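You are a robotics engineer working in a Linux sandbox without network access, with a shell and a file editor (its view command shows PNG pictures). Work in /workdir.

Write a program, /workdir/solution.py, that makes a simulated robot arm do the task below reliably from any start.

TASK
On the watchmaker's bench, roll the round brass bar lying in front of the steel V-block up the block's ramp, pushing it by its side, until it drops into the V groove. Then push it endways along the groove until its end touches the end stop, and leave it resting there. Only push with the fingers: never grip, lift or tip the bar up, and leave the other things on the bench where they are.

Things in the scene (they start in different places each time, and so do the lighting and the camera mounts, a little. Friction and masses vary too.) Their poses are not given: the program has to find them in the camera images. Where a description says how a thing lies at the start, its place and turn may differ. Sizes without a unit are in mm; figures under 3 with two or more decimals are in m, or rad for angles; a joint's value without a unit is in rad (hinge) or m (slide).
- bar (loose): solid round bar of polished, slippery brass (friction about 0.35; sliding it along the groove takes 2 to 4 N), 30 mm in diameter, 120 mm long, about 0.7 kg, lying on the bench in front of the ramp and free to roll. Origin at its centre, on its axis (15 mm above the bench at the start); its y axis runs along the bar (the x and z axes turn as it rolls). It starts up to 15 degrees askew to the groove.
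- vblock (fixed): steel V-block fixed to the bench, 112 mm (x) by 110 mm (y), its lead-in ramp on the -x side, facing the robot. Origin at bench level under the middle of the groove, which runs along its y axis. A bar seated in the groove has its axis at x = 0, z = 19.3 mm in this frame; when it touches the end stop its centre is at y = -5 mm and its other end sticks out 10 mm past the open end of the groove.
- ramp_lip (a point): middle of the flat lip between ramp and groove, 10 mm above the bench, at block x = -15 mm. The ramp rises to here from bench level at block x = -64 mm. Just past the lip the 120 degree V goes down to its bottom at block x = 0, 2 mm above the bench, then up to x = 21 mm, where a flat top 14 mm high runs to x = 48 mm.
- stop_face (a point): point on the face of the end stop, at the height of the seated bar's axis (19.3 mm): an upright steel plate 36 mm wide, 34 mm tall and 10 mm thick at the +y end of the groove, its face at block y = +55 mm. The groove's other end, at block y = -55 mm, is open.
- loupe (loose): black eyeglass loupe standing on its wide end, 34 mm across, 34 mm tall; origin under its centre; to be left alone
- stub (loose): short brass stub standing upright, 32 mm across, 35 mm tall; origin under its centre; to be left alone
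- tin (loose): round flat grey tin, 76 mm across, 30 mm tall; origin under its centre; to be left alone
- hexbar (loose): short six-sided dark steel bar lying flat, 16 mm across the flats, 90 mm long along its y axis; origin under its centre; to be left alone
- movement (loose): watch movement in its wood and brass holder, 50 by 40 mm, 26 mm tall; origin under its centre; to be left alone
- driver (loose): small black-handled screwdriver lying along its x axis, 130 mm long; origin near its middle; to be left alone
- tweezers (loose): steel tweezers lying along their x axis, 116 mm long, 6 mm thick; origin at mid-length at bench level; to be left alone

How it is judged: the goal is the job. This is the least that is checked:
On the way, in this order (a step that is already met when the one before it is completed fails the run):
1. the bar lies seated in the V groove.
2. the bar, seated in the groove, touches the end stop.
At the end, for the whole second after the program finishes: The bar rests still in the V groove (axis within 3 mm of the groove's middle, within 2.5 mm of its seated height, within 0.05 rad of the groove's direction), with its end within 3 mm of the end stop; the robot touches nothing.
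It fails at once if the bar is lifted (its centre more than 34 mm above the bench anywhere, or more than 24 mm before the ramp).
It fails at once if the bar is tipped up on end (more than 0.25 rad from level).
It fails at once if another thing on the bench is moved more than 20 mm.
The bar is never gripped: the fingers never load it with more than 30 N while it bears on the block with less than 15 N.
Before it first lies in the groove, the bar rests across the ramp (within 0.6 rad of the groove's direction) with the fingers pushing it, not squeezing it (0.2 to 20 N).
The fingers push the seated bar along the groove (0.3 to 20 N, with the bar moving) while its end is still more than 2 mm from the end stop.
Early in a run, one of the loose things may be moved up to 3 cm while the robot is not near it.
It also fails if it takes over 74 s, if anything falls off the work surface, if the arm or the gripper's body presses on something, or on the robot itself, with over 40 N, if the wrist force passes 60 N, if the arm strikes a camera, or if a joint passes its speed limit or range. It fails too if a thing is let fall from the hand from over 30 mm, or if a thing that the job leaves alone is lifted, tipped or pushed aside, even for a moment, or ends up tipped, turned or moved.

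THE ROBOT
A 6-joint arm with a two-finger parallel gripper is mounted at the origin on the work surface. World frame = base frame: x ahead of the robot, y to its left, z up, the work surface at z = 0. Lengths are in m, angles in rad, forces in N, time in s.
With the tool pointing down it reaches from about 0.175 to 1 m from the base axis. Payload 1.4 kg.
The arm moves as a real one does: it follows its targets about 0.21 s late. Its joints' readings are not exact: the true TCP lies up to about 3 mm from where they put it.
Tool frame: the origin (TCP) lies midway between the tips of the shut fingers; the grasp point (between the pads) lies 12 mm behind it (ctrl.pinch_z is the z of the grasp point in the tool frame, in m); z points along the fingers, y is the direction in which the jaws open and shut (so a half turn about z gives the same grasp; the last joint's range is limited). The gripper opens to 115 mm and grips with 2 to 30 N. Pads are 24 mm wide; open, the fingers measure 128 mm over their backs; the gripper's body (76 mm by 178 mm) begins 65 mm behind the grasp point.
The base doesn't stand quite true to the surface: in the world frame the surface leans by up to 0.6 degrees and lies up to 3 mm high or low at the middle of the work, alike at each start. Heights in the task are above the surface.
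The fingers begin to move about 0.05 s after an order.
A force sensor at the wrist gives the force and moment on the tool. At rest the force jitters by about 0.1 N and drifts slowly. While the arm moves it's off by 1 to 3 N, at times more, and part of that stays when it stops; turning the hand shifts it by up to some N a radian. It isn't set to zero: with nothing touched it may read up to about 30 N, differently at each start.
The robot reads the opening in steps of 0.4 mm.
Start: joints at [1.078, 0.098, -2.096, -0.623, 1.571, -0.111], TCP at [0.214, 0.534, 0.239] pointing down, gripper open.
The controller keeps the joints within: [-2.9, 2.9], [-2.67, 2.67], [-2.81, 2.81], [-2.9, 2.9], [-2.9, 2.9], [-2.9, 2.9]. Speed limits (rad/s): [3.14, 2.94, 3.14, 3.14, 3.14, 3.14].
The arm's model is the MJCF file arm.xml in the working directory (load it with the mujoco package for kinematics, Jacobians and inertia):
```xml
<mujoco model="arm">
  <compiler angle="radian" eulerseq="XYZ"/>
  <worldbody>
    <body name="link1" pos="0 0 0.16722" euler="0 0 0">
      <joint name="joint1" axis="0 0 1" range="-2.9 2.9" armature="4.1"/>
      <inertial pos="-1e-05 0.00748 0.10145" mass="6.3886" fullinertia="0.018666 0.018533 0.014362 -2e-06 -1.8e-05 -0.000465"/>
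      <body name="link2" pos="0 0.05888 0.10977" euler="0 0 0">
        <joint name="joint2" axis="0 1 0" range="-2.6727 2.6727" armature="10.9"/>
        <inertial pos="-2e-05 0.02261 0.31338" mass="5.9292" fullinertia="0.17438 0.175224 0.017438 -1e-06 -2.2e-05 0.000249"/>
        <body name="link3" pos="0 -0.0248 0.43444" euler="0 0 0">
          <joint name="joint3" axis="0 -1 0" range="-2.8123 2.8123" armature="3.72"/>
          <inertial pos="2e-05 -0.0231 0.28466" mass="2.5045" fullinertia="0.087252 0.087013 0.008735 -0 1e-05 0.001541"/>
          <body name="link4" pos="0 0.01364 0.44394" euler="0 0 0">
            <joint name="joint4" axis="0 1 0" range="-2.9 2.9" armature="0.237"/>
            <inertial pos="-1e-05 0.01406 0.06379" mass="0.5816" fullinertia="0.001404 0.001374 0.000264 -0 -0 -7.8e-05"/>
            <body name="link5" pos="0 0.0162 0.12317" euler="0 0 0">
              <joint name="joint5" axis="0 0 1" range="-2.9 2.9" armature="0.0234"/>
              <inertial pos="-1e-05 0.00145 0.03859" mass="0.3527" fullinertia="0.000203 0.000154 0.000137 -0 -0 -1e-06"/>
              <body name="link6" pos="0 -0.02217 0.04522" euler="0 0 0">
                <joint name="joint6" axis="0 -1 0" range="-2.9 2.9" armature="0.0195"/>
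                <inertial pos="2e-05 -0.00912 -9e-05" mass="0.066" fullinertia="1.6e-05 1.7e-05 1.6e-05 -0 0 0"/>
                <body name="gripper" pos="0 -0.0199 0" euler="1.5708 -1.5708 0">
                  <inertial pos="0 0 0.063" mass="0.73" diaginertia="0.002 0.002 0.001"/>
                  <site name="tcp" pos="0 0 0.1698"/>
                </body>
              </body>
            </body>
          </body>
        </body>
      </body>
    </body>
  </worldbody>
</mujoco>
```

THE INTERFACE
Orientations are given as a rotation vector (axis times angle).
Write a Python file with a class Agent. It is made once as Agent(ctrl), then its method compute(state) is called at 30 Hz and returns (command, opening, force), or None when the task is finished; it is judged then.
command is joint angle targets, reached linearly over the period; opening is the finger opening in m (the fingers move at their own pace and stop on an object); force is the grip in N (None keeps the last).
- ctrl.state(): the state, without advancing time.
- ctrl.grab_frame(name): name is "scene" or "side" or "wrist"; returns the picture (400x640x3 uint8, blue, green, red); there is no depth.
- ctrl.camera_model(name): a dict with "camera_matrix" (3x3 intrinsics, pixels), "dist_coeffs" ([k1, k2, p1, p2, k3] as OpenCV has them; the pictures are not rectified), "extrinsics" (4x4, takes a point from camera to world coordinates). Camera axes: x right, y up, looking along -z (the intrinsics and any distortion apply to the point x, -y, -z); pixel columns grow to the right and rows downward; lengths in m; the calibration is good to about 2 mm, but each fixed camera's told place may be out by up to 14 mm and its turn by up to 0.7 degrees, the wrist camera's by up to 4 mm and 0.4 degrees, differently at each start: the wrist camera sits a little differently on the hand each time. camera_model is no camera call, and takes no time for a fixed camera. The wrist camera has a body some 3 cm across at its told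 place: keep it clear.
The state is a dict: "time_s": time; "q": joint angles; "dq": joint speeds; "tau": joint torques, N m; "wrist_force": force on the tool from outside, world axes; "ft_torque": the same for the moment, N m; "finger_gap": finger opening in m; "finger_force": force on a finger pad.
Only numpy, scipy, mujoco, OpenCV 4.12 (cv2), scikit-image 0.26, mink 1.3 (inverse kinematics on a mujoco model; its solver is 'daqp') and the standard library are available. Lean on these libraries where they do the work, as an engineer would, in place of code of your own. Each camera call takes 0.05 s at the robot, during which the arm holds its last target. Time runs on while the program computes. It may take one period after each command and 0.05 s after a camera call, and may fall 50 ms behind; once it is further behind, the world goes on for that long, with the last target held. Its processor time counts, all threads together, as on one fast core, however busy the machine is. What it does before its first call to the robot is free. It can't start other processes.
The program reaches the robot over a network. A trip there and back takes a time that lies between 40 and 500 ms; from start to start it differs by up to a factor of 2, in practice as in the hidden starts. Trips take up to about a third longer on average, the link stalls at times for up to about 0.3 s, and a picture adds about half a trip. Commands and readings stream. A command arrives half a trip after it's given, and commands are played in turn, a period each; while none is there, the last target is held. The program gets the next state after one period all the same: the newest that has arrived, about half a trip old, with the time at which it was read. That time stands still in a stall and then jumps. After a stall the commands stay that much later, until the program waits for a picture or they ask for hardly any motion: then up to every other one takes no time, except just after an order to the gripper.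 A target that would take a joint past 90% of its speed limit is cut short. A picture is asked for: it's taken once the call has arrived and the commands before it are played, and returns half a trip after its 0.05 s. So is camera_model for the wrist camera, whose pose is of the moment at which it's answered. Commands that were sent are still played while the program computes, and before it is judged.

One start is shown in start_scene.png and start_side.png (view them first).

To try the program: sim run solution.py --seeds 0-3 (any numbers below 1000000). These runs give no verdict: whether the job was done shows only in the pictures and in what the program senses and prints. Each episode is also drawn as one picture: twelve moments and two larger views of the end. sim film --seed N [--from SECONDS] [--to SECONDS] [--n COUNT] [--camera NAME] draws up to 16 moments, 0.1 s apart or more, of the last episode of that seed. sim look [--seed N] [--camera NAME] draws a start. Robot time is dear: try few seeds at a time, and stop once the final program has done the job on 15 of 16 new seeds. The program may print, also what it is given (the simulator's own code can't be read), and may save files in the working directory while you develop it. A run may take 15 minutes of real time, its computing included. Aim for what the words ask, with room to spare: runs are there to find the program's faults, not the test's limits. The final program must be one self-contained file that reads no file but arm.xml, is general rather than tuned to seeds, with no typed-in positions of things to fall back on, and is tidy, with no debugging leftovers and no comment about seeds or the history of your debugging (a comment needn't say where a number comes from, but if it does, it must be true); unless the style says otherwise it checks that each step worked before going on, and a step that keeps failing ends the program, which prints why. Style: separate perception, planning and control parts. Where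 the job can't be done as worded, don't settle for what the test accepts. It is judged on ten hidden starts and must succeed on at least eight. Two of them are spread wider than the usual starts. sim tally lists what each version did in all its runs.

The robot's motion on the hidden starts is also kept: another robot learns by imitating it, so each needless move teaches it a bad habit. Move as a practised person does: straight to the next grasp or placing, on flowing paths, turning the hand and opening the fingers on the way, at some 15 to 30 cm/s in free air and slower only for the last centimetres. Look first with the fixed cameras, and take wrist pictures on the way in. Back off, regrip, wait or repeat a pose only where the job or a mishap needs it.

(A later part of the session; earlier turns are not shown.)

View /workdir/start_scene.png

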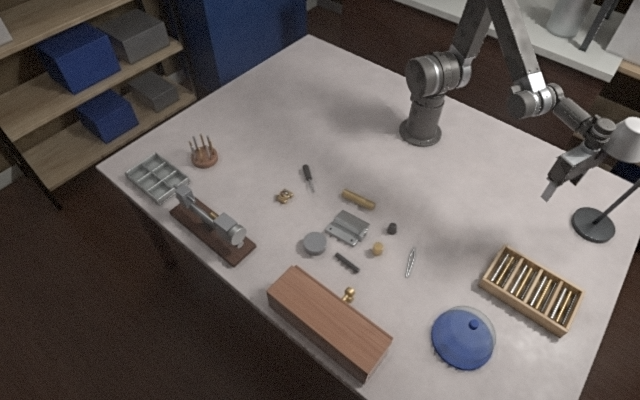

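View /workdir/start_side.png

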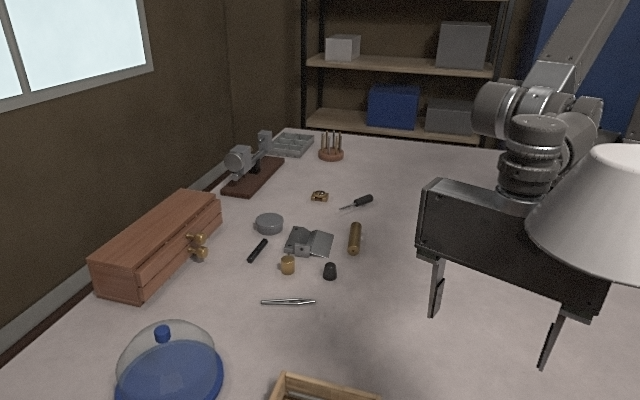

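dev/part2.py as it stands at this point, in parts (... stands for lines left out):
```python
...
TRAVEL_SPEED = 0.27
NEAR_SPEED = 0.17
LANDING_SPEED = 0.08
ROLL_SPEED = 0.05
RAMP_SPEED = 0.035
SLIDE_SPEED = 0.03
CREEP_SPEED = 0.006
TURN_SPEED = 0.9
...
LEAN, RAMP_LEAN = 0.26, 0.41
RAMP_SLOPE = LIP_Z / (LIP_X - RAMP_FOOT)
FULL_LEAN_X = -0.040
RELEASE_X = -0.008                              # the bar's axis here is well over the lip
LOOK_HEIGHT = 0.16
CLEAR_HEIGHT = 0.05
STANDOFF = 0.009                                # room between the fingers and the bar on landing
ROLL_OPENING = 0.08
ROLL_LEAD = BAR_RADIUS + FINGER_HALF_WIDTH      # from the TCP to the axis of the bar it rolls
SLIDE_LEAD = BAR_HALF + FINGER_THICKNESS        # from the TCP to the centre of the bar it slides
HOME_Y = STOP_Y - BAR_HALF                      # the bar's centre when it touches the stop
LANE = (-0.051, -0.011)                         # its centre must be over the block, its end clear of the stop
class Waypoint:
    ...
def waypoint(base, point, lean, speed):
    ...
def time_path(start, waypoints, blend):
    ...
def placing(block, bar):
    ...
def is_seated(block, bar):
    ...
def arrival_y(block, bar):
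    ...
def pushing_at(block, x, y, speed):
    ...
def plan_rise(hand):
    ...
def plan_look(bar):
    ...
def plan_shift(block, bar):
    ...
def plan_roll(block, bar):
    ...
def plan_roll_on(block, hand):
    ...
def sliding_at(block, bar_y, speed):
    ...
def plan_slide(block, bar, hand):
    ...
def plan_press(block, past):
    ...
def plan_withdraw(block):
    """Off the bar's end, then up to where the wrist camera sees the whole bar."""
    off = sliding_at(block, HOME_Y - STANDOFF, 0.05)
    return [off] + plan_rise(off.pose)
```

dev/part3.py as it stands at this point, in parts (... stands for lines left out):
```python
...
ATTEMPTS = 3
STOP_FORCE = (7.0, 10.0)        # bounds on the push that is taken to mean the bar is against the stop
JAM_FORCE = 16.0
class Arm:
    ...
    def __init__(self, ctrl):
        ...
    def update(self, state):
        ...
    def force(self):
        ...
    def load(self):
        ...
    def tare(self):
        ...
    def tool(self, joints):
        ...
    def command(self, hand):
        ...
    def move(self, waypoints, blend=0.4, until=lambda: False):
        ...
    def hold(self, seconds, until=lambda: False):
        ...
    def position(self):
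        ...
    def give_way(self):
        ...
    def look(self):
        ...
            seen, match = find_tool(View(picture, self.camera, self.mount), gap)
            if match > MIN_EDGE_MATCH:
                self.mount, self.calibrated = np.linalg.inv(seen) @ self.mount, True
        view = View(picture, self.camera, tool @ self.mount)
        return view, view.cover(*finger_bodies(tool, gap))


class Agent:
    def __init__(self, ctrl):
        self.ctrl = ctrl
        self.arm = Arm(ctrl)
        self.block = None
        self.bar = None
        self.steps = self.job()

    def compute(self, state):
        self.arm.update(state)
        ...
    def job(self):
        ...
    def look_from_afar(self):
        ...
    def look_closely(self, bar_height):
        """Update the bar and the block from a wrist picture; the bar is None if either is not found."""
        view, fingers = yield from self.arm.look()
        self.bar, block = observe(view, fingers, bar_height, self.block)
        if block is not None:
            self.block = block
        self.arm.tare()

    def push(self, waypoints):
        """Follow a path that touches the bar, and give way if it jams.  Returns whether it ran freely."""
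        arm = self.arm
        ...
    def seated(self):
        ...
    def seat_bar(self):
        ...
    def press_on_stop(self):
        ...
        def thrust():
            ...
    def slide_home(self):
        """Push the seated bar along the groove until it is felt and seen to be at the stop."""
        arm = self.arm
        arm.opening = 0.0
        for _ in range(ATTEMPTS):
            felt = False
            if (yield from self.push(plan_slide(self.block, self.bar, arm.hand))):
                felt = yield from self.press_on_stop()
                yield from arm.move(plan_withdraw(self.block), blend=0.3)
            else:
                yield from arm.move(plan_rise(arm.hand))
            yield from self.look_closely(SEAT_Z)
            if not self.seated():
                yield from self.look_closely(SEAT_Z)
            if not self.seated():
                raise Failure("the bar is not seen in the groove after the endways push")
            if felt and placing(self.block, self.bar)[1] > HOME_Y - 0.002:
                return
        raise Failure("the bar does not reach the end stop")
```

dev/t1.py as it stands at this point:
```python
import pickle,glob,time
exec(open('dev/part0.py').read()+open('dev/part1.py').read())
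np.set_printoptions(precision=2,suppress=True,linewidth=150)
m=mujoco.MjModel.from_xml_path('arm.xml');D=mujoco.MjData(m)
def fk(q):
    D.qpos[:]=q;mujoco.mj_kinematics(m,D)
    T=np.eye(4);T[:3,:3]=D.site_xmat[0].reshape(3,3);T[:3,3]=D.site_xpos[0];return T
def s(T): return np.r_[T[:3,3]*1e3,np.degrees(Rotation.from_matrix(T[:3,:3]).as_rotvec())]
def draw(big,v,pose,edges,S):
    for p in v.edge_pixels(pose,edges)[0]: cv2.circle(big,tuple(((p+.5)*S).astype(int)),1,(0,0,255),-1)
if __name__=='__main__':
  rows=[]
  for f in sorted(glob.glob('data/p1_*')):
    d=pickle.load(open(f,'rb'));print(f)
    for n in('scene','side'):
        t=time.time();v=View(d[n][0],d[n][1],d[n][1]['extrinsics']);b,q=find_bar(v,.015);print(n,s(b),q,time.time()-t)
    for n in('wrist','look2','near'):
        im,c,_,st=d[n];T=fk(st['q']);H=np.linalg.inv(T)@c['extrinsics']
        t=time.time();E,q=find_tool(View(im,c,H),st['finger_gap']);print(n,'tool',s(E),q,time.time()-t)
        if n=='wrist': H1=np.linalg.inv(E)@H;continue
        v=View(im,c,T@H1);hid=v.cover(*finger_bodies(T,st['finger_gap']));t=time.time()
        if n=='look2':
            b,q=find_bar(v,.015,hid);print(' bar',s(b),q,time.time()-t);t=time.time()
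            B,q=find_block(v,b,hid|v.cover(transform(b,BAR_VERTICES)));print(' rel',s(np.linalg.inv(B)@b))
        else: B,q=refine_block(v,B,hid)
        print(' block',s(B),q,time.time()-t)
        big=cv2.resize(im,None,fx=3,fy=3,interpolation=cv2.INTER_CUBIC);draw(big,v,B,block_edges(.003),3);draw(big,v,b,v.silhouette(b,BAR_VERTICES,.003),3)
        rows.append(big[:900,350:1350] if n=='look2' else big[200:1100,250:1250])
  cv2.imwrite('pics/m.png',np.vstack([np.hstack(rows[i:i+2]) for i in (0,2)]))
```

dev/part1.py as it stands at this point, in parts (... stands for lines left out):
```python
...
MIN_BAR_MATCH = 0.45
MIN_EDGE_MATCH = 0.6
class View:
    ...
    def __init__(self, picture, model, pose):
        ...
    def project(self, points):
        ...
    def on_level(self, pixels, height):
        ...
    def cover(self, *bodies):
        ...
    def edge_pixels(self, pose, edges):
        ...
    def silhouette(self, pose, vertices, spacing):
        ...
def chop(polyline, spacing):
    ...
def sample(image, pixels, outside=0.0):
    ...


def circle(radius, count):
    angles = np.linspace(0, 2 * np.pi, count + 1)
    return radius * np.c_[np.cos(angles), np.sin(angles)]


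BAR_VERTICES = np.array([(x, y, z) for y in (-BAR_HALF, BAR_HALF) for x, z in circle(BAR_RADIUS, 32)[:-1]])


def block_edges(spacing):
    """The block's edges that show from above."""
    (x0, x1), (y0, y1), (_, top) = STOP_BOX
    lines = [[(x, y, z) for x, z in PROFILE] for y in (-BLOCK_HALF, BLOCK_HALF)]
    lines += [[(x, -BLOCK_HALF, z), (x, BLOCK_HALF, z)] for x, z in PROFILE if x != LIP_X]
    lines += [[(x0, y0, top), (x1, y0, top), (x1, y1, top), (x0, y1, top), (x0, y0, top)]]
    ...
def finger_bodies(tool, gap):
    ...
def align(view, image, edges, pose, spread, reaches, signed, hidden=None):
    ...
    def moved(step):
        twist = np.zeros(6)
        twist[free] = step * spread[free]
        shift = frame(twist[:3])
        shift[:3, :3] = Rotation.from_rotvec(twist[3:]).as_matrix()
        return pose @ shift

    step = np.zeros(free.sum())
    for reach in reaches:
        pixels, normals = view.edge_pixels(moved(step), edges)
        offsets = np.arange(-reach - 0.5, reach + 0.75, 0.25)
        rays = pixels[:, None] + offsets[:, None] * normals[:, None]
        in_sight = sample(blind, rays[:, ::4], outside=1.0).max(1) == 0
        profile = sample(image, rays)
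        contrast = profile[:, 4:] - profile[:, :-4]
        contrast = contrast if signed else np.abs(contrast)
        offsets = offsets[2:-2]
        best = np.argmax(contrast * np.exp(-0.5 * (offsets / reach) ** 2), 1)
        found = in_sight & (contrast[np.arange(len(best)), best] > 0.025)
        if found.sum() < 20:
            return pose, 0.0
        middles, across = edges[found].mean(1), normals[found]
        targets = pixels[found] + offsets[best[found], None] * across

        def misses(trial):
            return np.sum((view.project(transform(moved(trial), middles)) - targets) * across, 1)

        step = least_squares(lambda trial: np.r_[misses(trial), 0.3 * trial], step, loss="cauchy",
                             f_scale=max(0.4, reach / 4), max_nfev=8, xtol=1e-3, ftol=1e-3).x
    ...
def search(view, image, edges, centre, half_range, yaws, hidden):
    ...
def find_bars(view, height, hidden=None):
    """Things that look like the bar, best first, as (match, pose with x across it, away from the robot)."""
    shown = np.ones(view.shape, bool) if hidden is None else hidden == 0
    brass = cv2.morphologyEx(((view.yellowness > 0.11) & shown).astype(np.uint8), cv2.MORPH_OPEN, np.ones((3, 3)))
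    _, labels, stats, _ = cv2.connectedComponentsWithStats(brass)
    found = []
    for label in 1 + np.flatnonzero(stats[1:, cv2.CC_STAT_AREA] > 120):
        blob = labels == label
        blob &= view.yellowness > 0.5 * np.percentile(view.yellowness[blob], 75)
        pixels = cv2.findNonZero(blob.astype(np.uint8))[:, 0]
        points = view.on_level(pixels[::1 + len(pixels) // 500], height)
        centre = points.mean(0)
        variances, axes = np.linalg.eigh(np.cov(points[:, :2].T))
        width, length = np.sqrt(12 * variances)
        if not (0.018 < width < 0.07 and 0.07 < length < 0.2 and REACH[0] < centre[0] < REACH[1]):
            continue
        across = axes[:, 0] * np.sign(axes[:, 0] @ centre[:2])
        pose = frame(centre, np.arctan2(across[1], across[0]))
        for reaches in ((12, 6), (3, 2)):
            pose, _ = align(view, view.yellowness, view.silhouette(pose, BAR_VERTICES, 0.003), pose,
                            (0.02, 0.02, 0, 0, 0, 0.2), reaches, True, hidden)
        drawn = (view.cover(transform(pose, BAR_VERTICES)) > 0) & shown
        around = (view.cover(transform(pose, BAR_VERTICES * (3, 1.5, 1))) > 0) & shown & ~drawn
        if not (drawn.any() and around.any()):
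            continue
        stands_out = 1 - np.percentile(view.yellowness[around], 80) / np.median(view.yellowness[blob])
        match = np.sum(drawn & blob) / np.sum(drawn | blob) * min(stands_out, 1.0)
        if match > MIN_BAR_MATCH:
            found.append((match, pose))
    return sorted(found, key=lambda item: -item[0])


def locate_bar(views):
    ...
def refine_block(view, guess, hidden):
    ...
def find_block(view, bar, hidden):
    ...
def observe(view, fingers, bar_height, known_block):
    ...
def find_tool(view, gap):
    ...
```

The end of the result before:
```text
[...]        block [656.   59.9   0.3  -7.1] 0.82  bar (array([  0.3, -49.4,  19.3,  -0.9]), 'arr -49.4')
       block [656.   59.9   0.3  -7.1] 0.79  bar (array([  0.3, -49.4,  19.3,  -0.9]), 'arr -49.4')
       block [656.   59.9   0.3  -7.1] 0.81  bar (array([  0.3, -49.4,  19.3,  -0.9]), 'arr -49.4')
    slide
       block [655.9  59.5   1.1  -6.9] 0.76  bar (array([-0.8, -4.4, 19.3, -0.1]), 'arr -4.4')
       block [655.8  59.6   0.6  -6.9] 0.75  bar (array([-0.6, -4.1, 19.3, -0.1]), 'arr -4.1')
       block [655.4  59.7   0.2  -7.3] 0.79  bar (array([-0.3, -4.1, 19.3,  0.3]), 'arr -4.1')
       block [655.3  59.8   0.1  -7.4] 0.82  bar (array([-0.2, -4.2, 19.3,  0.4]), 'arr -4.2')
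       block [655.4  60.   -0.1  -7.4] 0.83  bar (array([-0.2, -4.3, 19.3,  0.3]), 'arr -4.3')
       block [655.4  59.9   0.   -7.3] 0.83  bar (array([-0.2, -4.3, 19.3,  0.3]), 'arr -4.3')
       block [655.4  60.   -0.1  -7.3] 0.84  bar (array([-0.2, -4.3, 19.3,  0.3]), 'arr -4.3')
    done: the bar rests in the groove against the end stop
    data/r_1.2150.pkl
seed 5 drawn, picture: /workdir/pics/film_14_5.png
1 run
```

```bash
cd /workdir; python - <<'E'
def sub(f,*prs):
    p=open(f).read()
    for a,b in prs:
        assert a in p,a
        p=p.replace(a,b)
    open(f,'w').write(p)
sub('dev/part2.py',("    return [off] + plan_rise(off.pose)","    return [off, Waypoint(off.pose + (0, 0, 0.06, 0, 0), NEAR_SPEED)]"))
sub('dev/part3.py',("< 0.0015:","< 0.003:"),("plan_withdraw(self.block), blend=0.3)","plan_withdraw(self.block))"),
('''            self.block = block
        self.arm.tare()
''','''            self.block = block
            x, y, turn = placing(block, self.bar)
            print(f"{self.arm.state['time_s']:.1f} s: bar {1000 * x:+.1f} mm from the groove's middle, "
                  f"{1000 * (HOME_Y - y):+.1f} mm short of the stop, {np.degrees(turn):+.1f} degrees askew")
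        self.arm.tare()
'''),
('class Agent:\n','class Agent:\n    """Does the job step by step, checking each step before the next."""\n\n'))
E
cat dev/part[0-3].py > solution.py; awk 'length>120' solution.py; python -m pyflakes solution.py 2>/dev/null; sed -n '1,70p;/- control/,$p' solution.py
```

```bash
cd /workdir; sim run solution.py --seeds 200-203
```

```text
"""Roll a brass bar up a V-block's ramp into the groove, then slide it to the end stop.

Perception fits the outlines of the bar, the block and the finger pads to the pictures.
Planning lays out hand paths in the block's frame.  Control plays them, watches the wrist
force and checks each step before the next.  Units are m, rad, N and s.
"""
from collections import deque
from dataclasses import dataclass

import cv2
import mink
import mujoco
import numpy as np
from scipy.ndimage import convolve1d, map_coordinates
from scipy.optimize import least_squares
from scipy.spatial.transform import Rotation

cv2.setNumThreads(1)

RATE = 30.0
REACH = (0.175, 1.0)

BAR_RADIUS = 0.015
BAR_HALF = 0.060

# The block, in its own frame.
BLOCK_HALF = 0.055
RAMP_FOOT = -0.064
LIP_X, LIP_Z = -0.015, 0.010
PROFILE = [(RAMP_FOOT, 0.0), (LIP_X, LIP_Z), (0.0, 0.002), (0.021, 0.014), (0.048, 0.014)]
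SEAT_Z = 0.0193
STOP_Y = 0.055
STOP_BOX = [(-0.018, 0.018), (STOP_Y, STOP_Y + 0.010), (0.0, 0.034)]
SCREWS = [(0.036, -0.040, 0.0145), (0.036, 0.040, 0.0145)]
SCREW_RADIUS = 0.0045

# The fingers, in the tool frame.
FULL_OPENING = 0.115
FINGER_HALF_WIDTH = 0.012
FINGER_THICKNESS = 0.008
PAD_X, PAD_Z, PAD_THICKNESS = (-0.011, 0.011), (-0.049, -0.001), 0.0025


class Failure(Exception):
    """A step that could not be done; the message says why."""


def frame(position, yaw=0.0):
    """A level frame as a 4x4 matrix."""
    pose = np.eye(4)
    pose[:2, :2] = [[np.cos(yaw), -np.sin(yaw)], [np.sin(yaw), np.cos(yaw)]]
    pose[:3, 3] = position
    return pose


def yaw_of(pose):
    return np.arctan2(pose[1, 0], pose[0, 0])


def transform(pose, points):
    return np.asarray(points) @ pose[:3, :3].T + pose[:3, 3]


def box_corners(xs, ys, zs):
    return np.array([(x, y, z) for x in xs for y in ys for z in zs])


# ------------------------------------------------------------------------------ perception

MIN_BAR_MATCH = 0.45
# --------------------------------------------------------------------------------- control

ATTEMPTS = 3
STOP_FORCE = (7.0, 10.0)        # bounds on the push that is taken to mean the bar is against the stop
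JAM_FORCE = 16.0


class Arm:
    """Plays hand paths and takes wrist pictures.  Its generators yield one command a period."""

    def __init__(self, ctrl):
        self.ctrl = ctrl
        self.model = mink.Configuration(mujoco.MjModel.from_xml_path("arm.xml"))
        self.task = mink.FrameTask("tcp", "site", position_cost=1.0, orientation_cost=1.0)
        self.state = ctrl.state()
        self.forces = deque([self.state["wrist_force"]], maxlen=3)
        self.joints = self.state["q"].copy()
        self.opening = FULL_OPENING
        tool = self.tool(self.joints)
        self.hand = np.r_[tool[:3, 3], yaw_of(tool), 0.0]
        self.camera = ctrl.camera_model("wrist")
        self.mount = np.linalg.inv(tool) @ self.camera["extrinsics"]
        self.calibrated = False
        self.rest_force = self.force()

    def update(self, state):
        self.state = state
        self.forces.append(state["wrist_force"])

    def force(self):
        return np.mean(self.forces, 0)

    def load(self):
        """Force on the hand, less what the sensor read when it was last tared."""
        return self.force() - self.rest_force

    def tare(self):
        self.rest_force = self.force()

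    def tool(self, joints):
        self.model.update(joints)
        return self.model.get_transform_frame_to_world("tcp", "site").as_matrix()

    def command(self, hand):
        turn = Rotation.from_euler("ZYX", [hand[3], -hand[4], np.pi]).as_matrix()
        self.task.set_target(mink.SE3.from_rotation_and_translation(mink.SO3.from_matrix(turn), hand[:3]))
        self.model.update(self.joints)
        for _ in range(3):
            self.model.integrate_inplace(mink.solve_ik(self.model, [self.task], 1.0, "daqp", 1e-9), 1.0)
        self.hand, self.joints = hand, self.model.q.copy()
        return self.joints, self.opening, None

    def move(self, waypoints, blend=0.4, until=lambda: False):
        """Follow the waypoints; returns True if until() cut the move short."""
        for hand in time_path(self.hand, waypoints, blend):
            if until():
                return True
            yield self.command(hand)
        return False

    def hold(self, seconds, until=lambda: False):
        for _ in range(round(seconds * RATE)):
            if until():
                return True
            yield self.joints, self.opening, None
        return False

    def position(self):
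        return self.tool(self.state["q"])[:3, 3]

    def give_way(self):
        """Take the target back to where the hand really is."""
        yield from self.move([Waypoint(np.r_[self.position(), self.hand[3:]], TRAVEL_SPEED)], blend=0.0)

    def look(self):
        """A wrist view from rest, and the mask of the fingers in it."""
        for _ in range(4):
            yield from self.hold(0.25)
            picture = self.ctrl.grab_frame("wrist")
            self.update(self.ctrl.state())
            if np.linalg.norm(self.position() - self.hand[:3]) < 0.003:
                break
        else:
            raise Failure("the arm does not reach its target")
        tool, gap = self.tool(self.state["q"]), self.state["finger_gap"]
        if not self.calibrated and gap > 0.05:
            seen, match = find_tool(View(picture, self.camera, self.mount), gap)
            if match > MIN_EDGE_MATCH:
                self.mount, self.calibrated = np.linalg.inv(seen) @ self.mount, True
        view = View(picture, self.camera, tool @ self.mount)
        return view, view.cover(*finger_bodies(tool, gap))


class Agent:
    """Does the job step by step, checking each step before the next."""

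    def __init__(self, ctrl):
        self.ctrl = ctrl
        self.arm = Arm(ctrl)
        self.block = None
        self.bar = None
        self.steps = self.job()

    def compute(self, state):
        self.arm.update(state)
        return next(self.steps, None)

    def job(self):
        try:
            yield from self.seat_bar()
            yield from self.slide_home()
            print("done: the bar rests in the groove against the end stop")
        except Failure as failure:
            print("stopped:", failure)
            yield from self.arm.move(plan_rise(self.arm.hand))

    def look_from_afar(self):
        """Rough pose of the bar from the fixed cameras."""
        for _ in range(ATTEMPTS):
            views = []
            for name in ("scene", "side"):
                model = self.ctrl.camera_model(name)
                views.append(View(self.ctrl.grab_frame(name), model, model["extrinsics"]))
            bar = locate_bar(views)
            if bar is not None:
                return bar
        raise Failure("the fixed cameras do not show the bar")

    def look_closely(self, bar_height):
        """Update the bar and the block from a wrist picture; the bar is None if either is not found."""
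        view, fingers = yield from self.arm.look()
        self.bar, block = observe(view, fingers, bar_height, self.block)
        if block is not None:
            self.block = block
            x, y, turn = placing(block, self.bar)
            print(f"{self.arm.state['time_s']:.1f} s: bar {1000 * x:+.1f} mm from the groove's middle, "
                  f"{1000 * (HOME_Y - y):+.1f} mm short of the stop, {np.degrees(turn):+.1f} degrees askew")
        self.arm.tare()

    def push(self, waypoints):
        """Follow a path that touches the bar, and give way if it jams.  Returns whether it ran freely."""
        arm = self.arm
        jammed = yield from arm.move(waypoints, until=lambda: np.linalg.norm(arm.load()) > JAM_FORCE)
        if jammed:
            print("the fingers met too much resistance")
            yield from arm.give_way()
        return not jammed

    def seated(self):
        return self.bar is not None and is_seated(self.block, self.bar)

    def seat_bar(self):
        """Roll the bar up the ramp until it is seen to lie in the groove."""
        arm = self.arm
        for _ in range(ATTEMPTS + 1):
            rough = self.look_from_afar() if self.bar is None else self.bar
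            if arm.hand[2] < CLEAR_HEIGHT:
                yield from arm.move(plan_rise(arm.hand))
                arm.opening = FULL_OPENING
            yield from arm.move(plan_look(rough), blend=0.7)
            yield from self.look_closely(BAR_RADIUS)
            if self.bar is None:
                trouble = "the wrist camera does not show the bar and the block"
                continue
            if self.seated():
                return
            x = placing(self.block, self.bar)[0]
            if x > RELEASE_X + STANDOFF:
                raise Failure("the bar lies beyond the groove")
            if x < RAMP_FOOT and not LANE[0] < arrival_y(self.block, self.bar) < LANE[1]:
                trouble = "the bar cannot be lined up with the ramp"
                arm.opening = 0.0
                yield from self.push(plan_shift(self.block, self.bar))
                continue

            trouble = "the bar does not drop into the groove"
            arm.opening = ROLL_OPENING
            ran_freely = yield from self.push(plan_roll(self.block, self.bar))
            yield from self.look_closely(SEAT_Z)
            if ran_freely and not self.seated():
                yield from self.push(plan_roll_on(self.block, arm.hand))
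                yield from self.look_closely(SEAT_Z)
            if self.seated():
                return
        raise Failure(trouble)

    def press_on_stop(self):
        """Creep on until the stop is felt to take the push.  Returns whether it was."""
        arm = self.arm

        def thrust():
            return -arm.load() @ self.block[:3, 1]

        firm = np.clip(thrust() + 3.5, *STOP_FORCE)
        for past in (0.002, 0.004, 0.006, 0.008):
            if ((yield from arm.move(plan_press(self.block, past), blend=0.0, until=lambda: thrust() > firm))
                    or (yield from arm.hold(0.9, until=lambda: thrust() > firm))):
                return True
        return False

    def slide_home(self):
        """Push the seated bar along the groove until it is felt and seen to be at the stop."""
        arm = self.arm
        arm.opening = 0.0
        for _ in range(ATTEMPTS):
            felt = False
            if (yield from self.push(plan_slide(self.block, self.bar, arm.hand))):
                felt = yield from self.press_on_stop()
                yield from arm.move(plan_withdraw(self.block))
            else:
                yield from arm.move(plan_rise(arm.hand))
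            yield from self.look_closely(SEAT_Z)
            if not self.seated():
                yield from self.look_closely(SEAT_Z)
            if not self.seated():
                raise Failure("the bar is not seen in the groove after the endways push")
            if felt and placing(self.block, self.bar)[1] > HOME_Y - 0.002:
                return
        raise Failure("the bar does not reach the end stop")
```

```text
seed 200: ran (15.24 s, 0.19 s of it while the program computed)
  peaks (forces smoothed over 0.04 s; joint_speed as a share of its limit): {'wrist_N': 11.24, 'joint_speed': 0.21}
  printed:
    3.7 s: bar -109.1 mm from the groove's middle, +27.1 mm short of the stop, -3.7 degrees askew
    8.8 s: bar -0.7 mm from the groove's middle, +31.6 mm short of the stop, +0.0 degrees askew
    13.9 s: bar -0.0 mm from the groove's middle, -0.8 mm short of the stop, +0.3 degrees askew
    done: the bar rests in the groove against the end stop
seed 201: ran (15.47 s, 0.07 s of it while the program computed)
  peaks (forces smoothed over 0.04 s; joint_speed as a share of its limit): {'wrist_N': 8.85, 'joint_speed': 0.29}
  printed:
    4.1 s: bar -104.9 mm from the groove's middle, +26.9 mm short of the stop, +1.6 degrees askew
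    9.0 s: bar +0.4 mm from the groove's middle, +26.3 mm short of the stop, -0.2 degrees askew
    14.1 s: bar +1.6 mm from the groove's middle, -1.0 mm short of the stop, -0.0 degrees askew
    done: the bar rests in the groove against the end stop
seed 202: ran (16.56 s, 0.11 s of it while the program computed)
  peaks (forces smoothed over 0.04 s; joint_speed as a share of its limit): {'wrist_N': 7.62, 'joint_speed': 0.24}
  printed:
    4.6 s: bar -116.8 mm from the groove's middle, +28.6 mm short of the stop, +9.4 degrees askew
    10.0 s: bar +0.1 mm from the groove's middle, +20.7 mm short of the stop, -0.1 degrees askew
    15.2 s: bar -0.0 mm from the groove's middle, -1.1 mm short of the stop, -1.4 degrees askew
    done: the bar rests in the groove against the end stop
seed 203: ran (15.75 s, 0.15 s of it while the program computed)
  peaks (forces smoothed over 0.04 s; joint_speed as a share of its limit): {'wrist_N': 10.01, 'joint_speed': 0.22}
  printed:
    4.2 s: bar -115.7 mm from the groove's middle, +21.3 mm short of the stop, -1.3 degrees askew
    9.4 s: bar +0.2 mm from the groove's middle, +19.3 mm short of the stop, -0.2 degrees askew
    14.3 s: bar +0.9 mm from the groove's middle, -0.8 mm short of the stop, -0.0 degrees askew
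    done: the bar rests in the groove against the end stop
seed 200 drawn, picture: /workdir/pics/film_18_200.png
seed 201 drawn, picture: /workdir/pics/film_18_201.png
seed 202 drawn, picture: /workdir/pics/film_18_202.png
seed 203 drawn, picture: /workdir/pics/film_18_203.png
4 run
```

View /workdir/pics/film_18_202.png

```bash
cd /workdir; f=$(sim film --seed 202 --from 10.5 --to 16.5 --n 16 --camera wrist | sed 's/picture: //'); cp $f pics/m.png
```

View /workdir/pics/m.png

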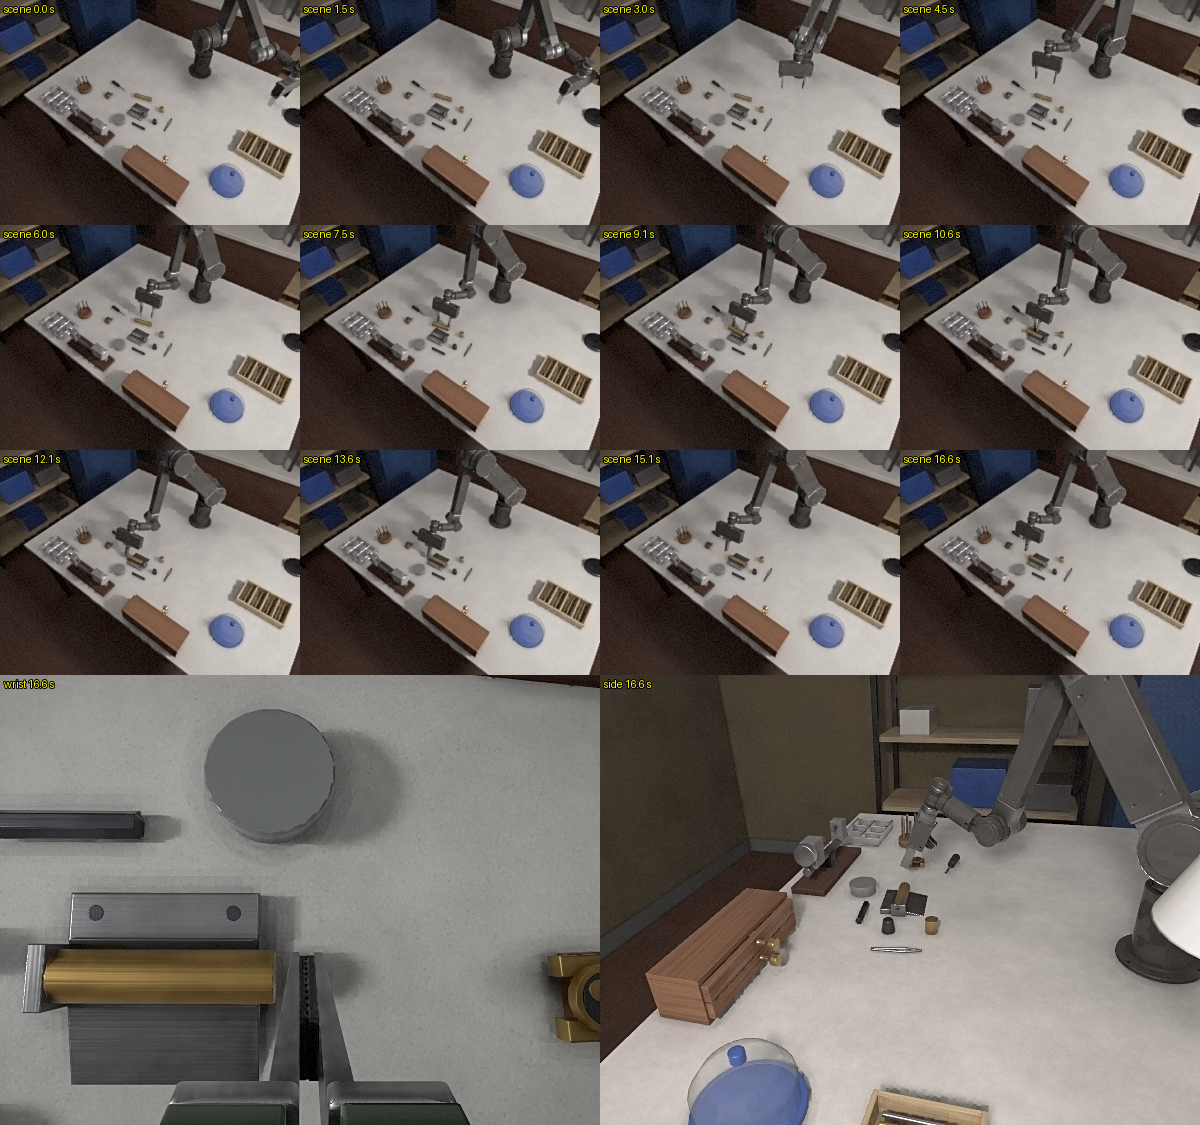

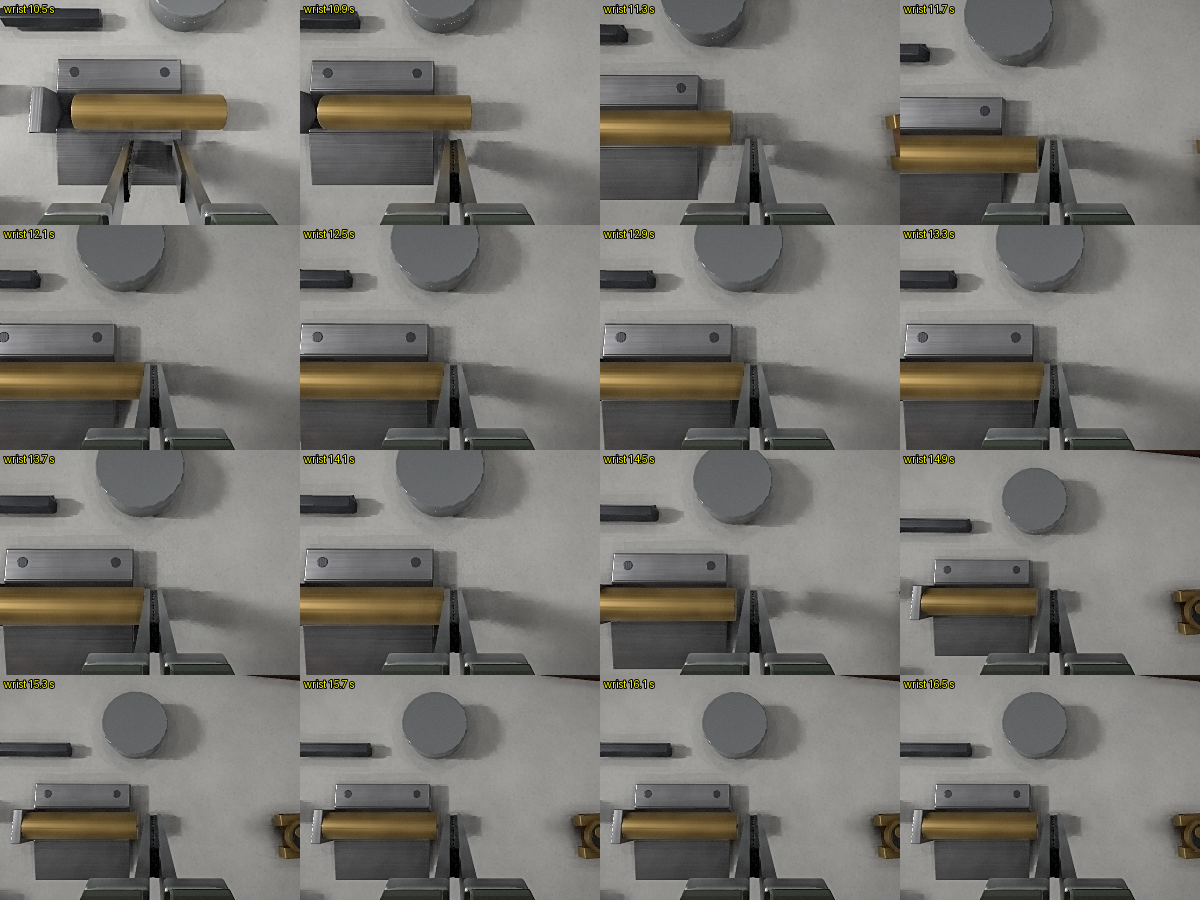

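```bash
cd /workdir; cat > dev/t9.py <<'E'
import sys;sys.path.insert(0,'dev');import t1;from t1 import *
src=open('dev/part1.py').read()
for fs in (0.4,1.0,2.0,4.0):
  exec(src.replace('f_scale=max(0.4, reach / 4)','f_scale=max(%s if signed else 0.4, reach / 4)'%fs));o=[]
  for f in sorted(glob.glob('data/r_*')):
    d=pickle.load(open(f,'rb'));B=d['block'];P=d['pics']
    for n,im,st in ([P[i] for i in (3,4,7,8,-1)] if '2150' in f else P[-2:]):
        T=fk(st['q']);v=View(im,d['models']['wrist'],T@d['mount']);hid=v.cover(*finger_bodies(T,st['finger_gap']))
        b,B1=observe(v,hid,SEAT_Z,B);o.append(s(np.linalg.inv(B1)@b)[[0,1,5]])
  print(fs);print(np.array(o).T)
E
python dev/t9.py
```

```text
0.4
[[  1.91   1.66   0.7    0.78  -0.15   0.44  -0.13  -0.73  -0.24   1.15   1.41]
 [ -3.85  -3.74  -4.59  -4.62 -49.4  -49.45  -4.2   -4.4   -4.33  -4.37  -4.11]
 [  0.22   0.23   0.23   0.29  -1.13  -0.85   0.35  -0.15   0.29  -0.99  -0.61]]
1.0
[[  1.9    1.67   0.67   0.74  -0.18   0.43  -0.13  -0.73  -0.24   1.12   1.3 ]
 [ -3.87  -3.84  -4.63  -4.56 -49.41 -49.44  -4.24  -4.41  -4.32  -4.39  -4.12]
 [  0.25   0.25   0.31   0.37  -1.14  -0.87   0.35  -0.16   0.29  -1.01  -0.82]]
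2.0
[[  1.9    1.61   0.62   0.68  -0.21   0.48  -0.13  -0.72  -0.23   1.11   1.24]
 [ -3.95  -3.83  -4.78  -4.54 -49.4  -49.43  -4.24  -4.4   -4.31  -4.42  -4.15]
 [  0.29   0.15   0.35   0.43  -1.12  -0.81   0.34  -0.17   0.28  -0.98  -0.85]]
4.0
[[  1.86   0.95   0.54   0.65   0.09   0.84  -0.13  -0.72  -0.22   1.04   1.23]
 [ -3.97  -3.9   -4.77  -4.56 -49.41 -49.47  -4.28  -4.38  -4.29  -4.49  -4.16]
 [  0.26  -0.76   0.26   0.42  -0.68  -0.33   0.34  -0.17   0.28  -0.96  -0.84]]
```

```bash
cd /workdir; cat > dev/t9.py <<'E'
import sys;sys.path.insert(0,'dev');import t1;from t1 import *
o=[]
for f,i in (('2150',4),('2201',-2),('1970',-1)):
    d=pickle.load(open('data/r_1.%s.pkl'%f,'rb'));B=d['block'];n,im,st=d['pics'][i]
    T=fk(st['q']);v=View(im,d['models']['wrist'],T@d['mount']);hid=v.cover(*finger_bodies(T,st['finger_gap']))
    b,B1=observe(v,hid,SEAT_Z,B);print(s(np.linalg.inv(B1)@b))
    Y,X=np.meshgrid(np.arange(.06,-.115,-.0002),np.arange(.025,-.025,-.0001));uv=v.project(transform(B1,np.stack([X,Y,X*0+SEAT_Z],-1))).astype('f')
    a=cv2.remap(im,uv,None,cv2.INTER_CUBIC);y=cv2.applyColorMap(np.clip(cv2.remap(v.yellowness,uv,None,1)*400,0,255).astype('u1'),cv2.COLORMAP_JET)
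    for k in(a,y): k[100,::4]=k[400,::4]=255
    o.append(np.hstack([a,y]))
cv2.imwrite('pics/m.png',np.vstack(o))
E
python dev/t9.py
```

View /workdir/pics/m.png

```text
[  0.44 -49.45  19.3    0.     0.    -0.85]
[ 1.15 -4.37 19.3   0.    0.   -0.99]
[ 1.66 -3.74 19.3   0.    0.    0.23]
```

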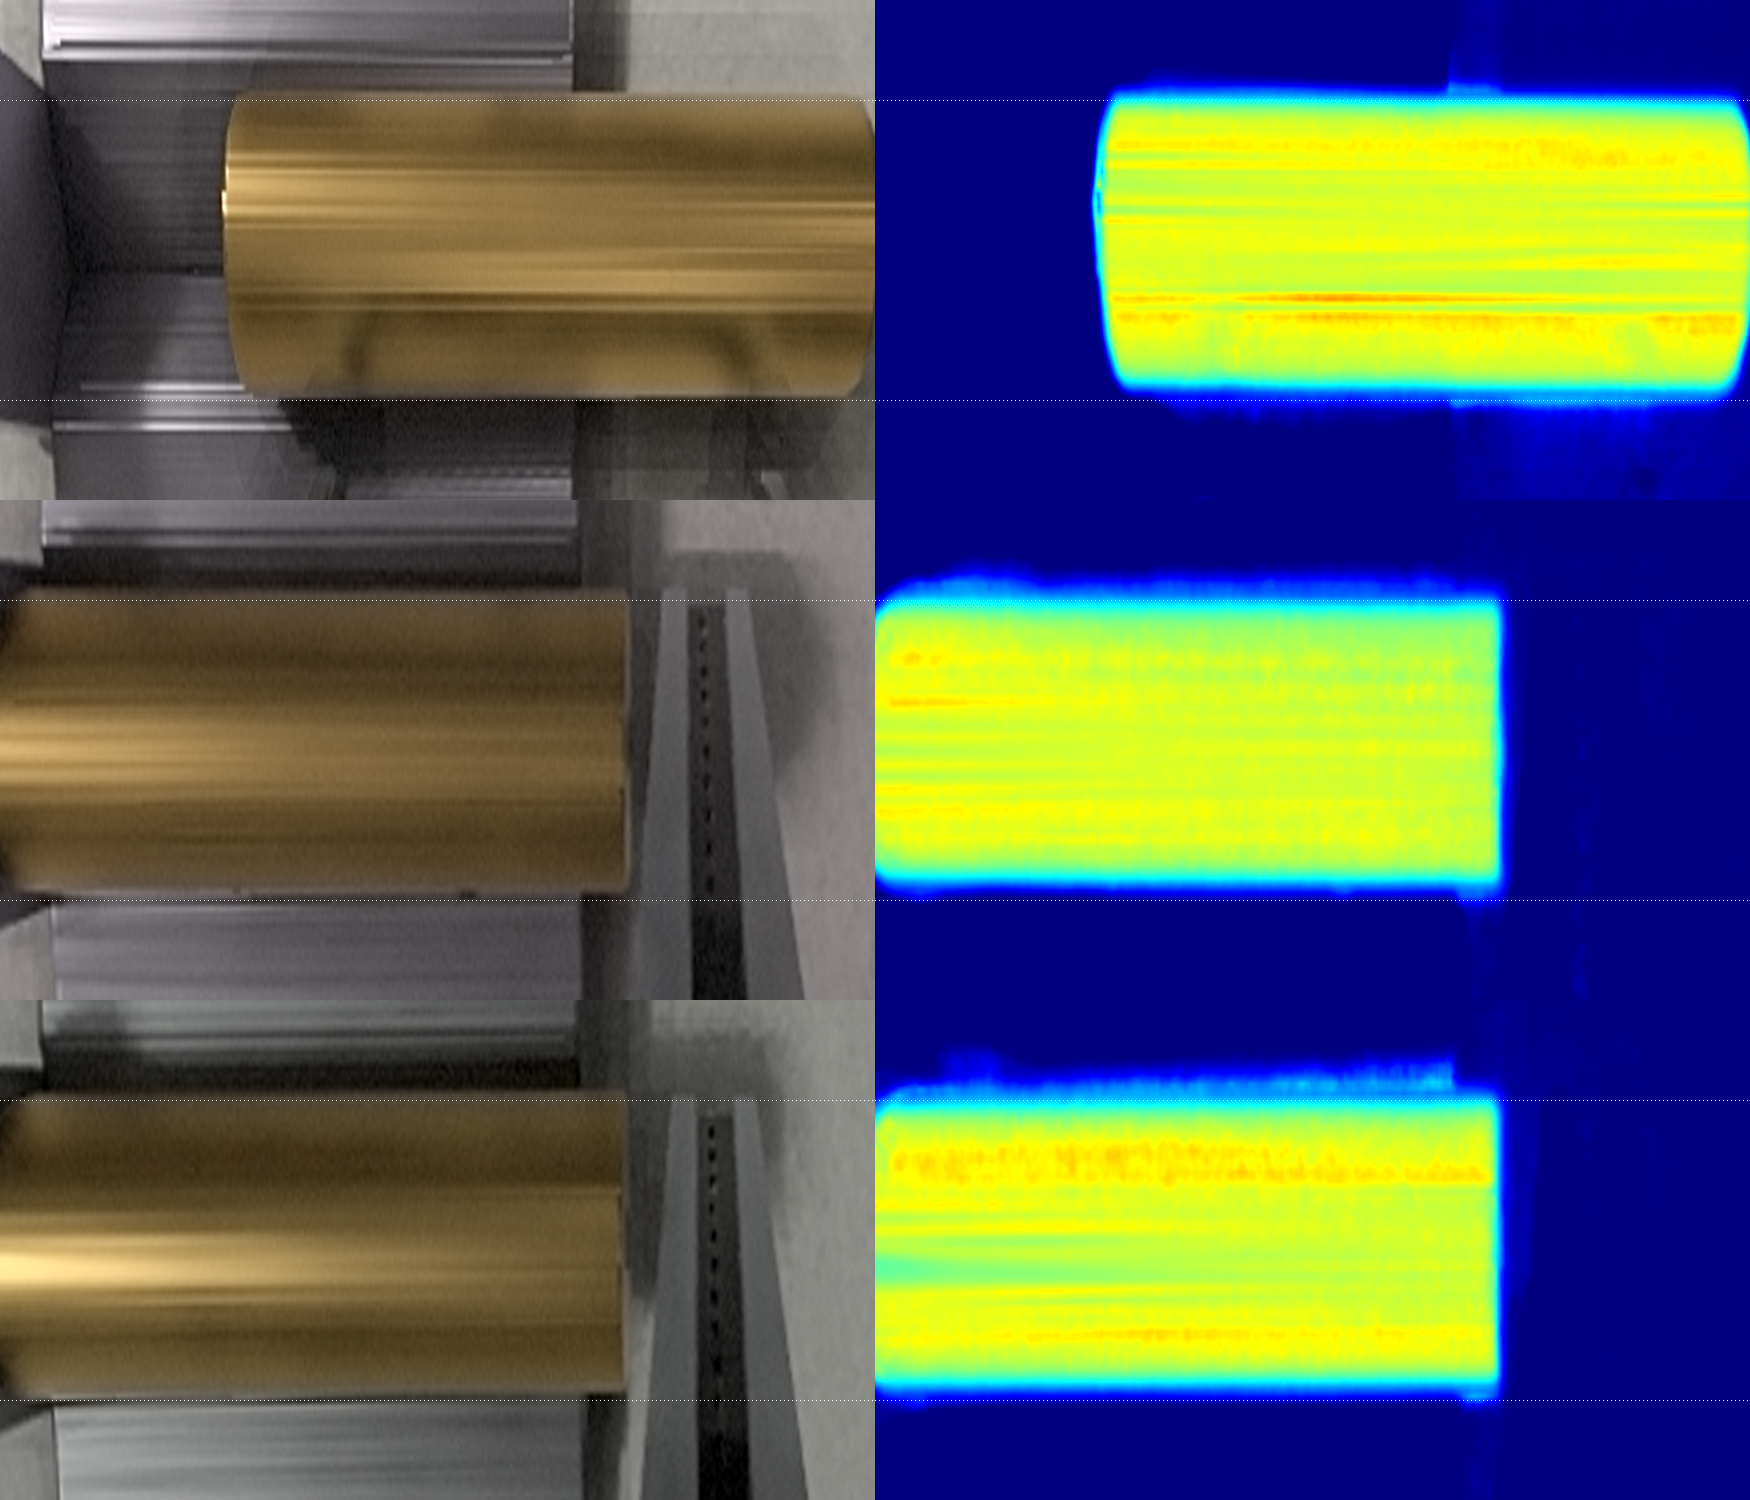

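```bash
cd /workdir; cat > dev/t9.py <<'E'
import sys;sys.path.insert(0,'dev');import t1;from t1 import *
src=open('dev/part1.py').read()
for fs in (1,.96,.93,.9):
  exec(src.replace('view.silhouette(pose, BAR_VERTICES, 0.003)','view.silhouette(pose, BAR_VERTICES*(%s,1,%s), 0.003)'%(fs,fs)));o=[]
  for f in sorted(glob.glob('data/r_*')):
    d=pickle.load(open(f,'rb'));B=d['block'];P=d['pics']
    for n,im,st in ([P[i] for i in (3,4,7,8,-1)] if '2150' in f else P[-2:]):
        T=fk(st['q']);v=View(im,d['models']['wrist'],T@d['mount']);hid=v.cover(*finger_bodies(T,st['finger_gap']))
        b,B1=observe(v,hid,SEAT_Z,B);o.append(s(np.linalg.inv(B1)@b)[[0,1,5]])
    n,im,st=P[2];T=fk(st['q']);v=View(im,d['models']['wrist'],T@d['mount']);hid=v.cover(*finger_bodies(T,st['finger_gap']))
    b,B1=observe(v,hid,BAR_RADIUS,None);o.append(s(np.linalg.inv(B1)@b)[[0,1,5]])
  print(fs);print(np.array(o).T.round(1))
E
python dev/t9.py
```

```text
1
[[   1.9    1.7 -116.6    0.7    0.8  -97.8   -0.2    0.4   -0.1   -0.7   -0.2 -123.9    1.1    1.4 -108. ]
 [  -3.8   -3.7  -25.1   -4.6   -4.6  -30.6  -49.4  -49.5   -4.2   -4.4   -4.3  -35.3   -4.4   -4.1  -35.2]
 [   0.2    0.2    9.2    0.2    0.3   -5.8   -1.1   -0.9    0.4   -0.2    0.3  -12.8   -1.    -0.6   -9.2]]
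0.96
[[   1.1    0.7 -116.6   -0.     0.1  -97.8    0.1    0.6   -0.2   -0.8   -0.3 -123.4    0.8    0.7 -108.2]
 [  -3.7   -3.7  -25.1   -4.5   -4.4  -30.5  -49.6  -49.7   -4.2   -4.4   -4.4  -35.5   -4.1   -4.1  -35.1]
 [  -0.1    0.1    9.2   -0.2    0.    -4.8   -0.2    0.1    0.1   -0.5   -0.   -12.6   -0.1   -0.    -9.3]]
0.93
[[   0.9    0.7 -116.7   -0.    -0.   -97.6   -0.     0.5    0.7    0.     0.  -123.4    0.8    0.7 -108.2]
 [  -3.7   -3.6  -25.    -4.4   -4.3  -30.3  -49.7  -49.8   -4.1   -4.4   -4.3  -35.5   -4.    -4.1  -35. ]
 [   0.1    0.2    9.2    0.1    0.1   -4.7   -0.2   -0.     0.3   -0.1   -0.1  -12.7   -0.    -0.    -9.3]]
0.9
[[   0.8    0.6 -117.1   -0.2   -0.   -97.9   -0.5    0.1    0.7    0.     0.  -123.4    0.8    0.5 -108.2]
 [  -3.5   -3.6  -25.    -4.3   -4.2  -30.4  -49.9  -50.1   -4.1   -4.3   -4.3  -35.4   -3.8   -4.1  -34.9]
 [   0.1   -0.     9.2    0.1    0.1   -4.5   -0.2    0.1    0.4   -0.1    0.   -12.7   -0.2   -0.1   -9.3]]
```

```bash
cd /workdir; python - <<'E'
def sub(f,*prs):
    p=open(f).read()
    for a,b in prs:
        assert a in p,a
        p=p.replace(a,b)
    open(f,'w').write(p)
sub('dev/part1.py',("view.silhouette(pose, BAR_VERTICES, 0.003)","view.silhouette(pose, BAR_COLOURED, 0.003)"),
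("circle(BAR_RADIUS, 32)[:-1]])\n","circle(BAR_RADIUS, 32)[:-1]])\nBAR_COLOURED = BAR_VERTICES * (0.94, 1, 0.94)       # the brass looks grey where it is seen edge on\n"))
sub('dev/part3.py',("(0.002, 0.004, 0.006, 0.008)","(0.0025, 0.005, 0.0075)"))
sub('dev/part0.py',("REACH = (0.175, 1.0)","REACH = (0.175, 1.0)            # how far ahead of its base the arm can work"))
E
cat dev/part[0-3].py > solution.py; sim run solution.py --seeds 300-305
```

```text
seed 300: ran (15.55 s, 0.13 s of it while the program computed)
  peaks (forces smoothed over 0.04 s; joint_speed as a share of its limit): {'wrist_N': 9.72, 'joint_speed': 0.22}
  printed:
    4.1 s: bar -104.0 mm from the groove's middle, +20.9 mm short of the stop, +5.6 degrees askew
    9.2 s: bar -0.3 mm from the groove's middle, +17.4 mm short of the stop, -0.1 degrees askew
    14.2 s: bar -0.3 mm from the groove's middle, -1.1 mm short of the stop, -0.1 degrees askew
    done: the bar rests in the groove against the end stop
seed 301: ran (16.09 s, 0.14 s of it while the program computed)
  peaks (forces smoothed over 0.04 s; joint_speed as a share of its limit): {'wrist_N': 10.18, 'joint_speed': 0.19}
  printed:
    4.3 s: bar -100.3 mm from the groove's middle, +23.1 mm short of the stop, -12.9 degrees askew
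    9.3 s: bar -0.2 mm from the groove's middle, +33.8 mm short of the stop, +0.2 degrees askew
    14.7 s: bar -0.4 mm from the groove's middle, -0.8 mm short of the stop, +0.1 degrees askew
    done: the bar rests in the groove against the end stop
seed 302: ran (15.97 s, 0.15 s of it while the program computed)
  peaks (forces smoothed over 0.04 s; joint_speed as a share of its limit): {'wrist_N': 9.25, 'joint_speed': 0.22}
  printed:
    4.1 s: bar -119.6 mm from the groove's middle, +32.0 mm short of the stop, +6.0 degrees askew
    9.4 s: bar -0.3 mm from the groove's middle, +29.0 mm short of the stop, -0.3 degrees askew
    14.6 s: bar +0.5 mm from the groove's middle, -1.3 mm short of the stop, +0.2 degrees askew
    done: the bar rests in the groove against the end stop
seed 303: ran (15.88 s, 0.11 s of it while the program computed)
  peaks (forces smoothed over 0.04 s; joint_speed as a share of its limit): {'wrist_N': 11.13, 'joint_speed': 0.21}
  printed:
    4.3 s: bar -102.5 mm from the groove's middle, +35.0 mm short of the stop, +9.8 degrees askew
    9.3 s: bar +0.2 mm from the groove's middle, +31.2 mm short of the stop, +0.1 degrees askew
    14.5 s: bar +0.1 mm from the groove's middle, -0.5 mm short of the stop, +0.0 degrees askew
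    done: the bar rests in the groove against the end stop
seed 304: ran (16.94 s, 0.05 s of it while the program computed)
  peaks (forces smoothed over 0.04 s; joint_speed as a share of its limit): {'wrist_N': 9.84, 'joint_speed': 0.28}
  printed:
    4.4 s: bar -118.9 mm from the groove's middle, +22.1 mm short of the stop, -14.1 degrees askew
    9.9 s: bar -0.1 mm from the groove's middle, +36.7 mm short of the stop, -0.1 degrees askew
    15.5 s: bar +0.8 mm from the groove's middle, -1.1 mm short of the stop, -0.3 degrees askew
    done: the bar rests in the groove against the end stop
seed 305: ran (15.52 s, 0.07 s of it while the program computed)
  peaks (forces smoothed over 0.04 s; joint_speed as a share of its limit): {'wrist_N': 11.04, 'joint_speed': 0.3}
  printed:
    3.8 s: bar -123.1 mm from the groove's middle, +25.3 mm short of the stop, +0.5 degrees askew
    9.1 s: bar -0.2 mm from the groove's middle, +27.7 mm short of the stop, +0.1 degrees askew
    14.2 s: bar -0.3 mm from the groove's middle, -0.8 mm short of the stop, +0.3 degrees askew
    done: the bar rests in the groove against the end stop
seed 300 drawn, picture: /workdir/pics/film_24_300.png
seed 301 drawn, picture: /workdir/pics/film_24_301.png
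seed 302 drawn, picture: /workdir/pics/film_24_302.png
seed 303 drawn, picture: /workdir/pics/film_24_303.png
seed 304 drawn, picture: /workdir/pics/film_24_304.png
seed 305 drawn, picture: /workdir/pics/film_24_305.png
6 run
```

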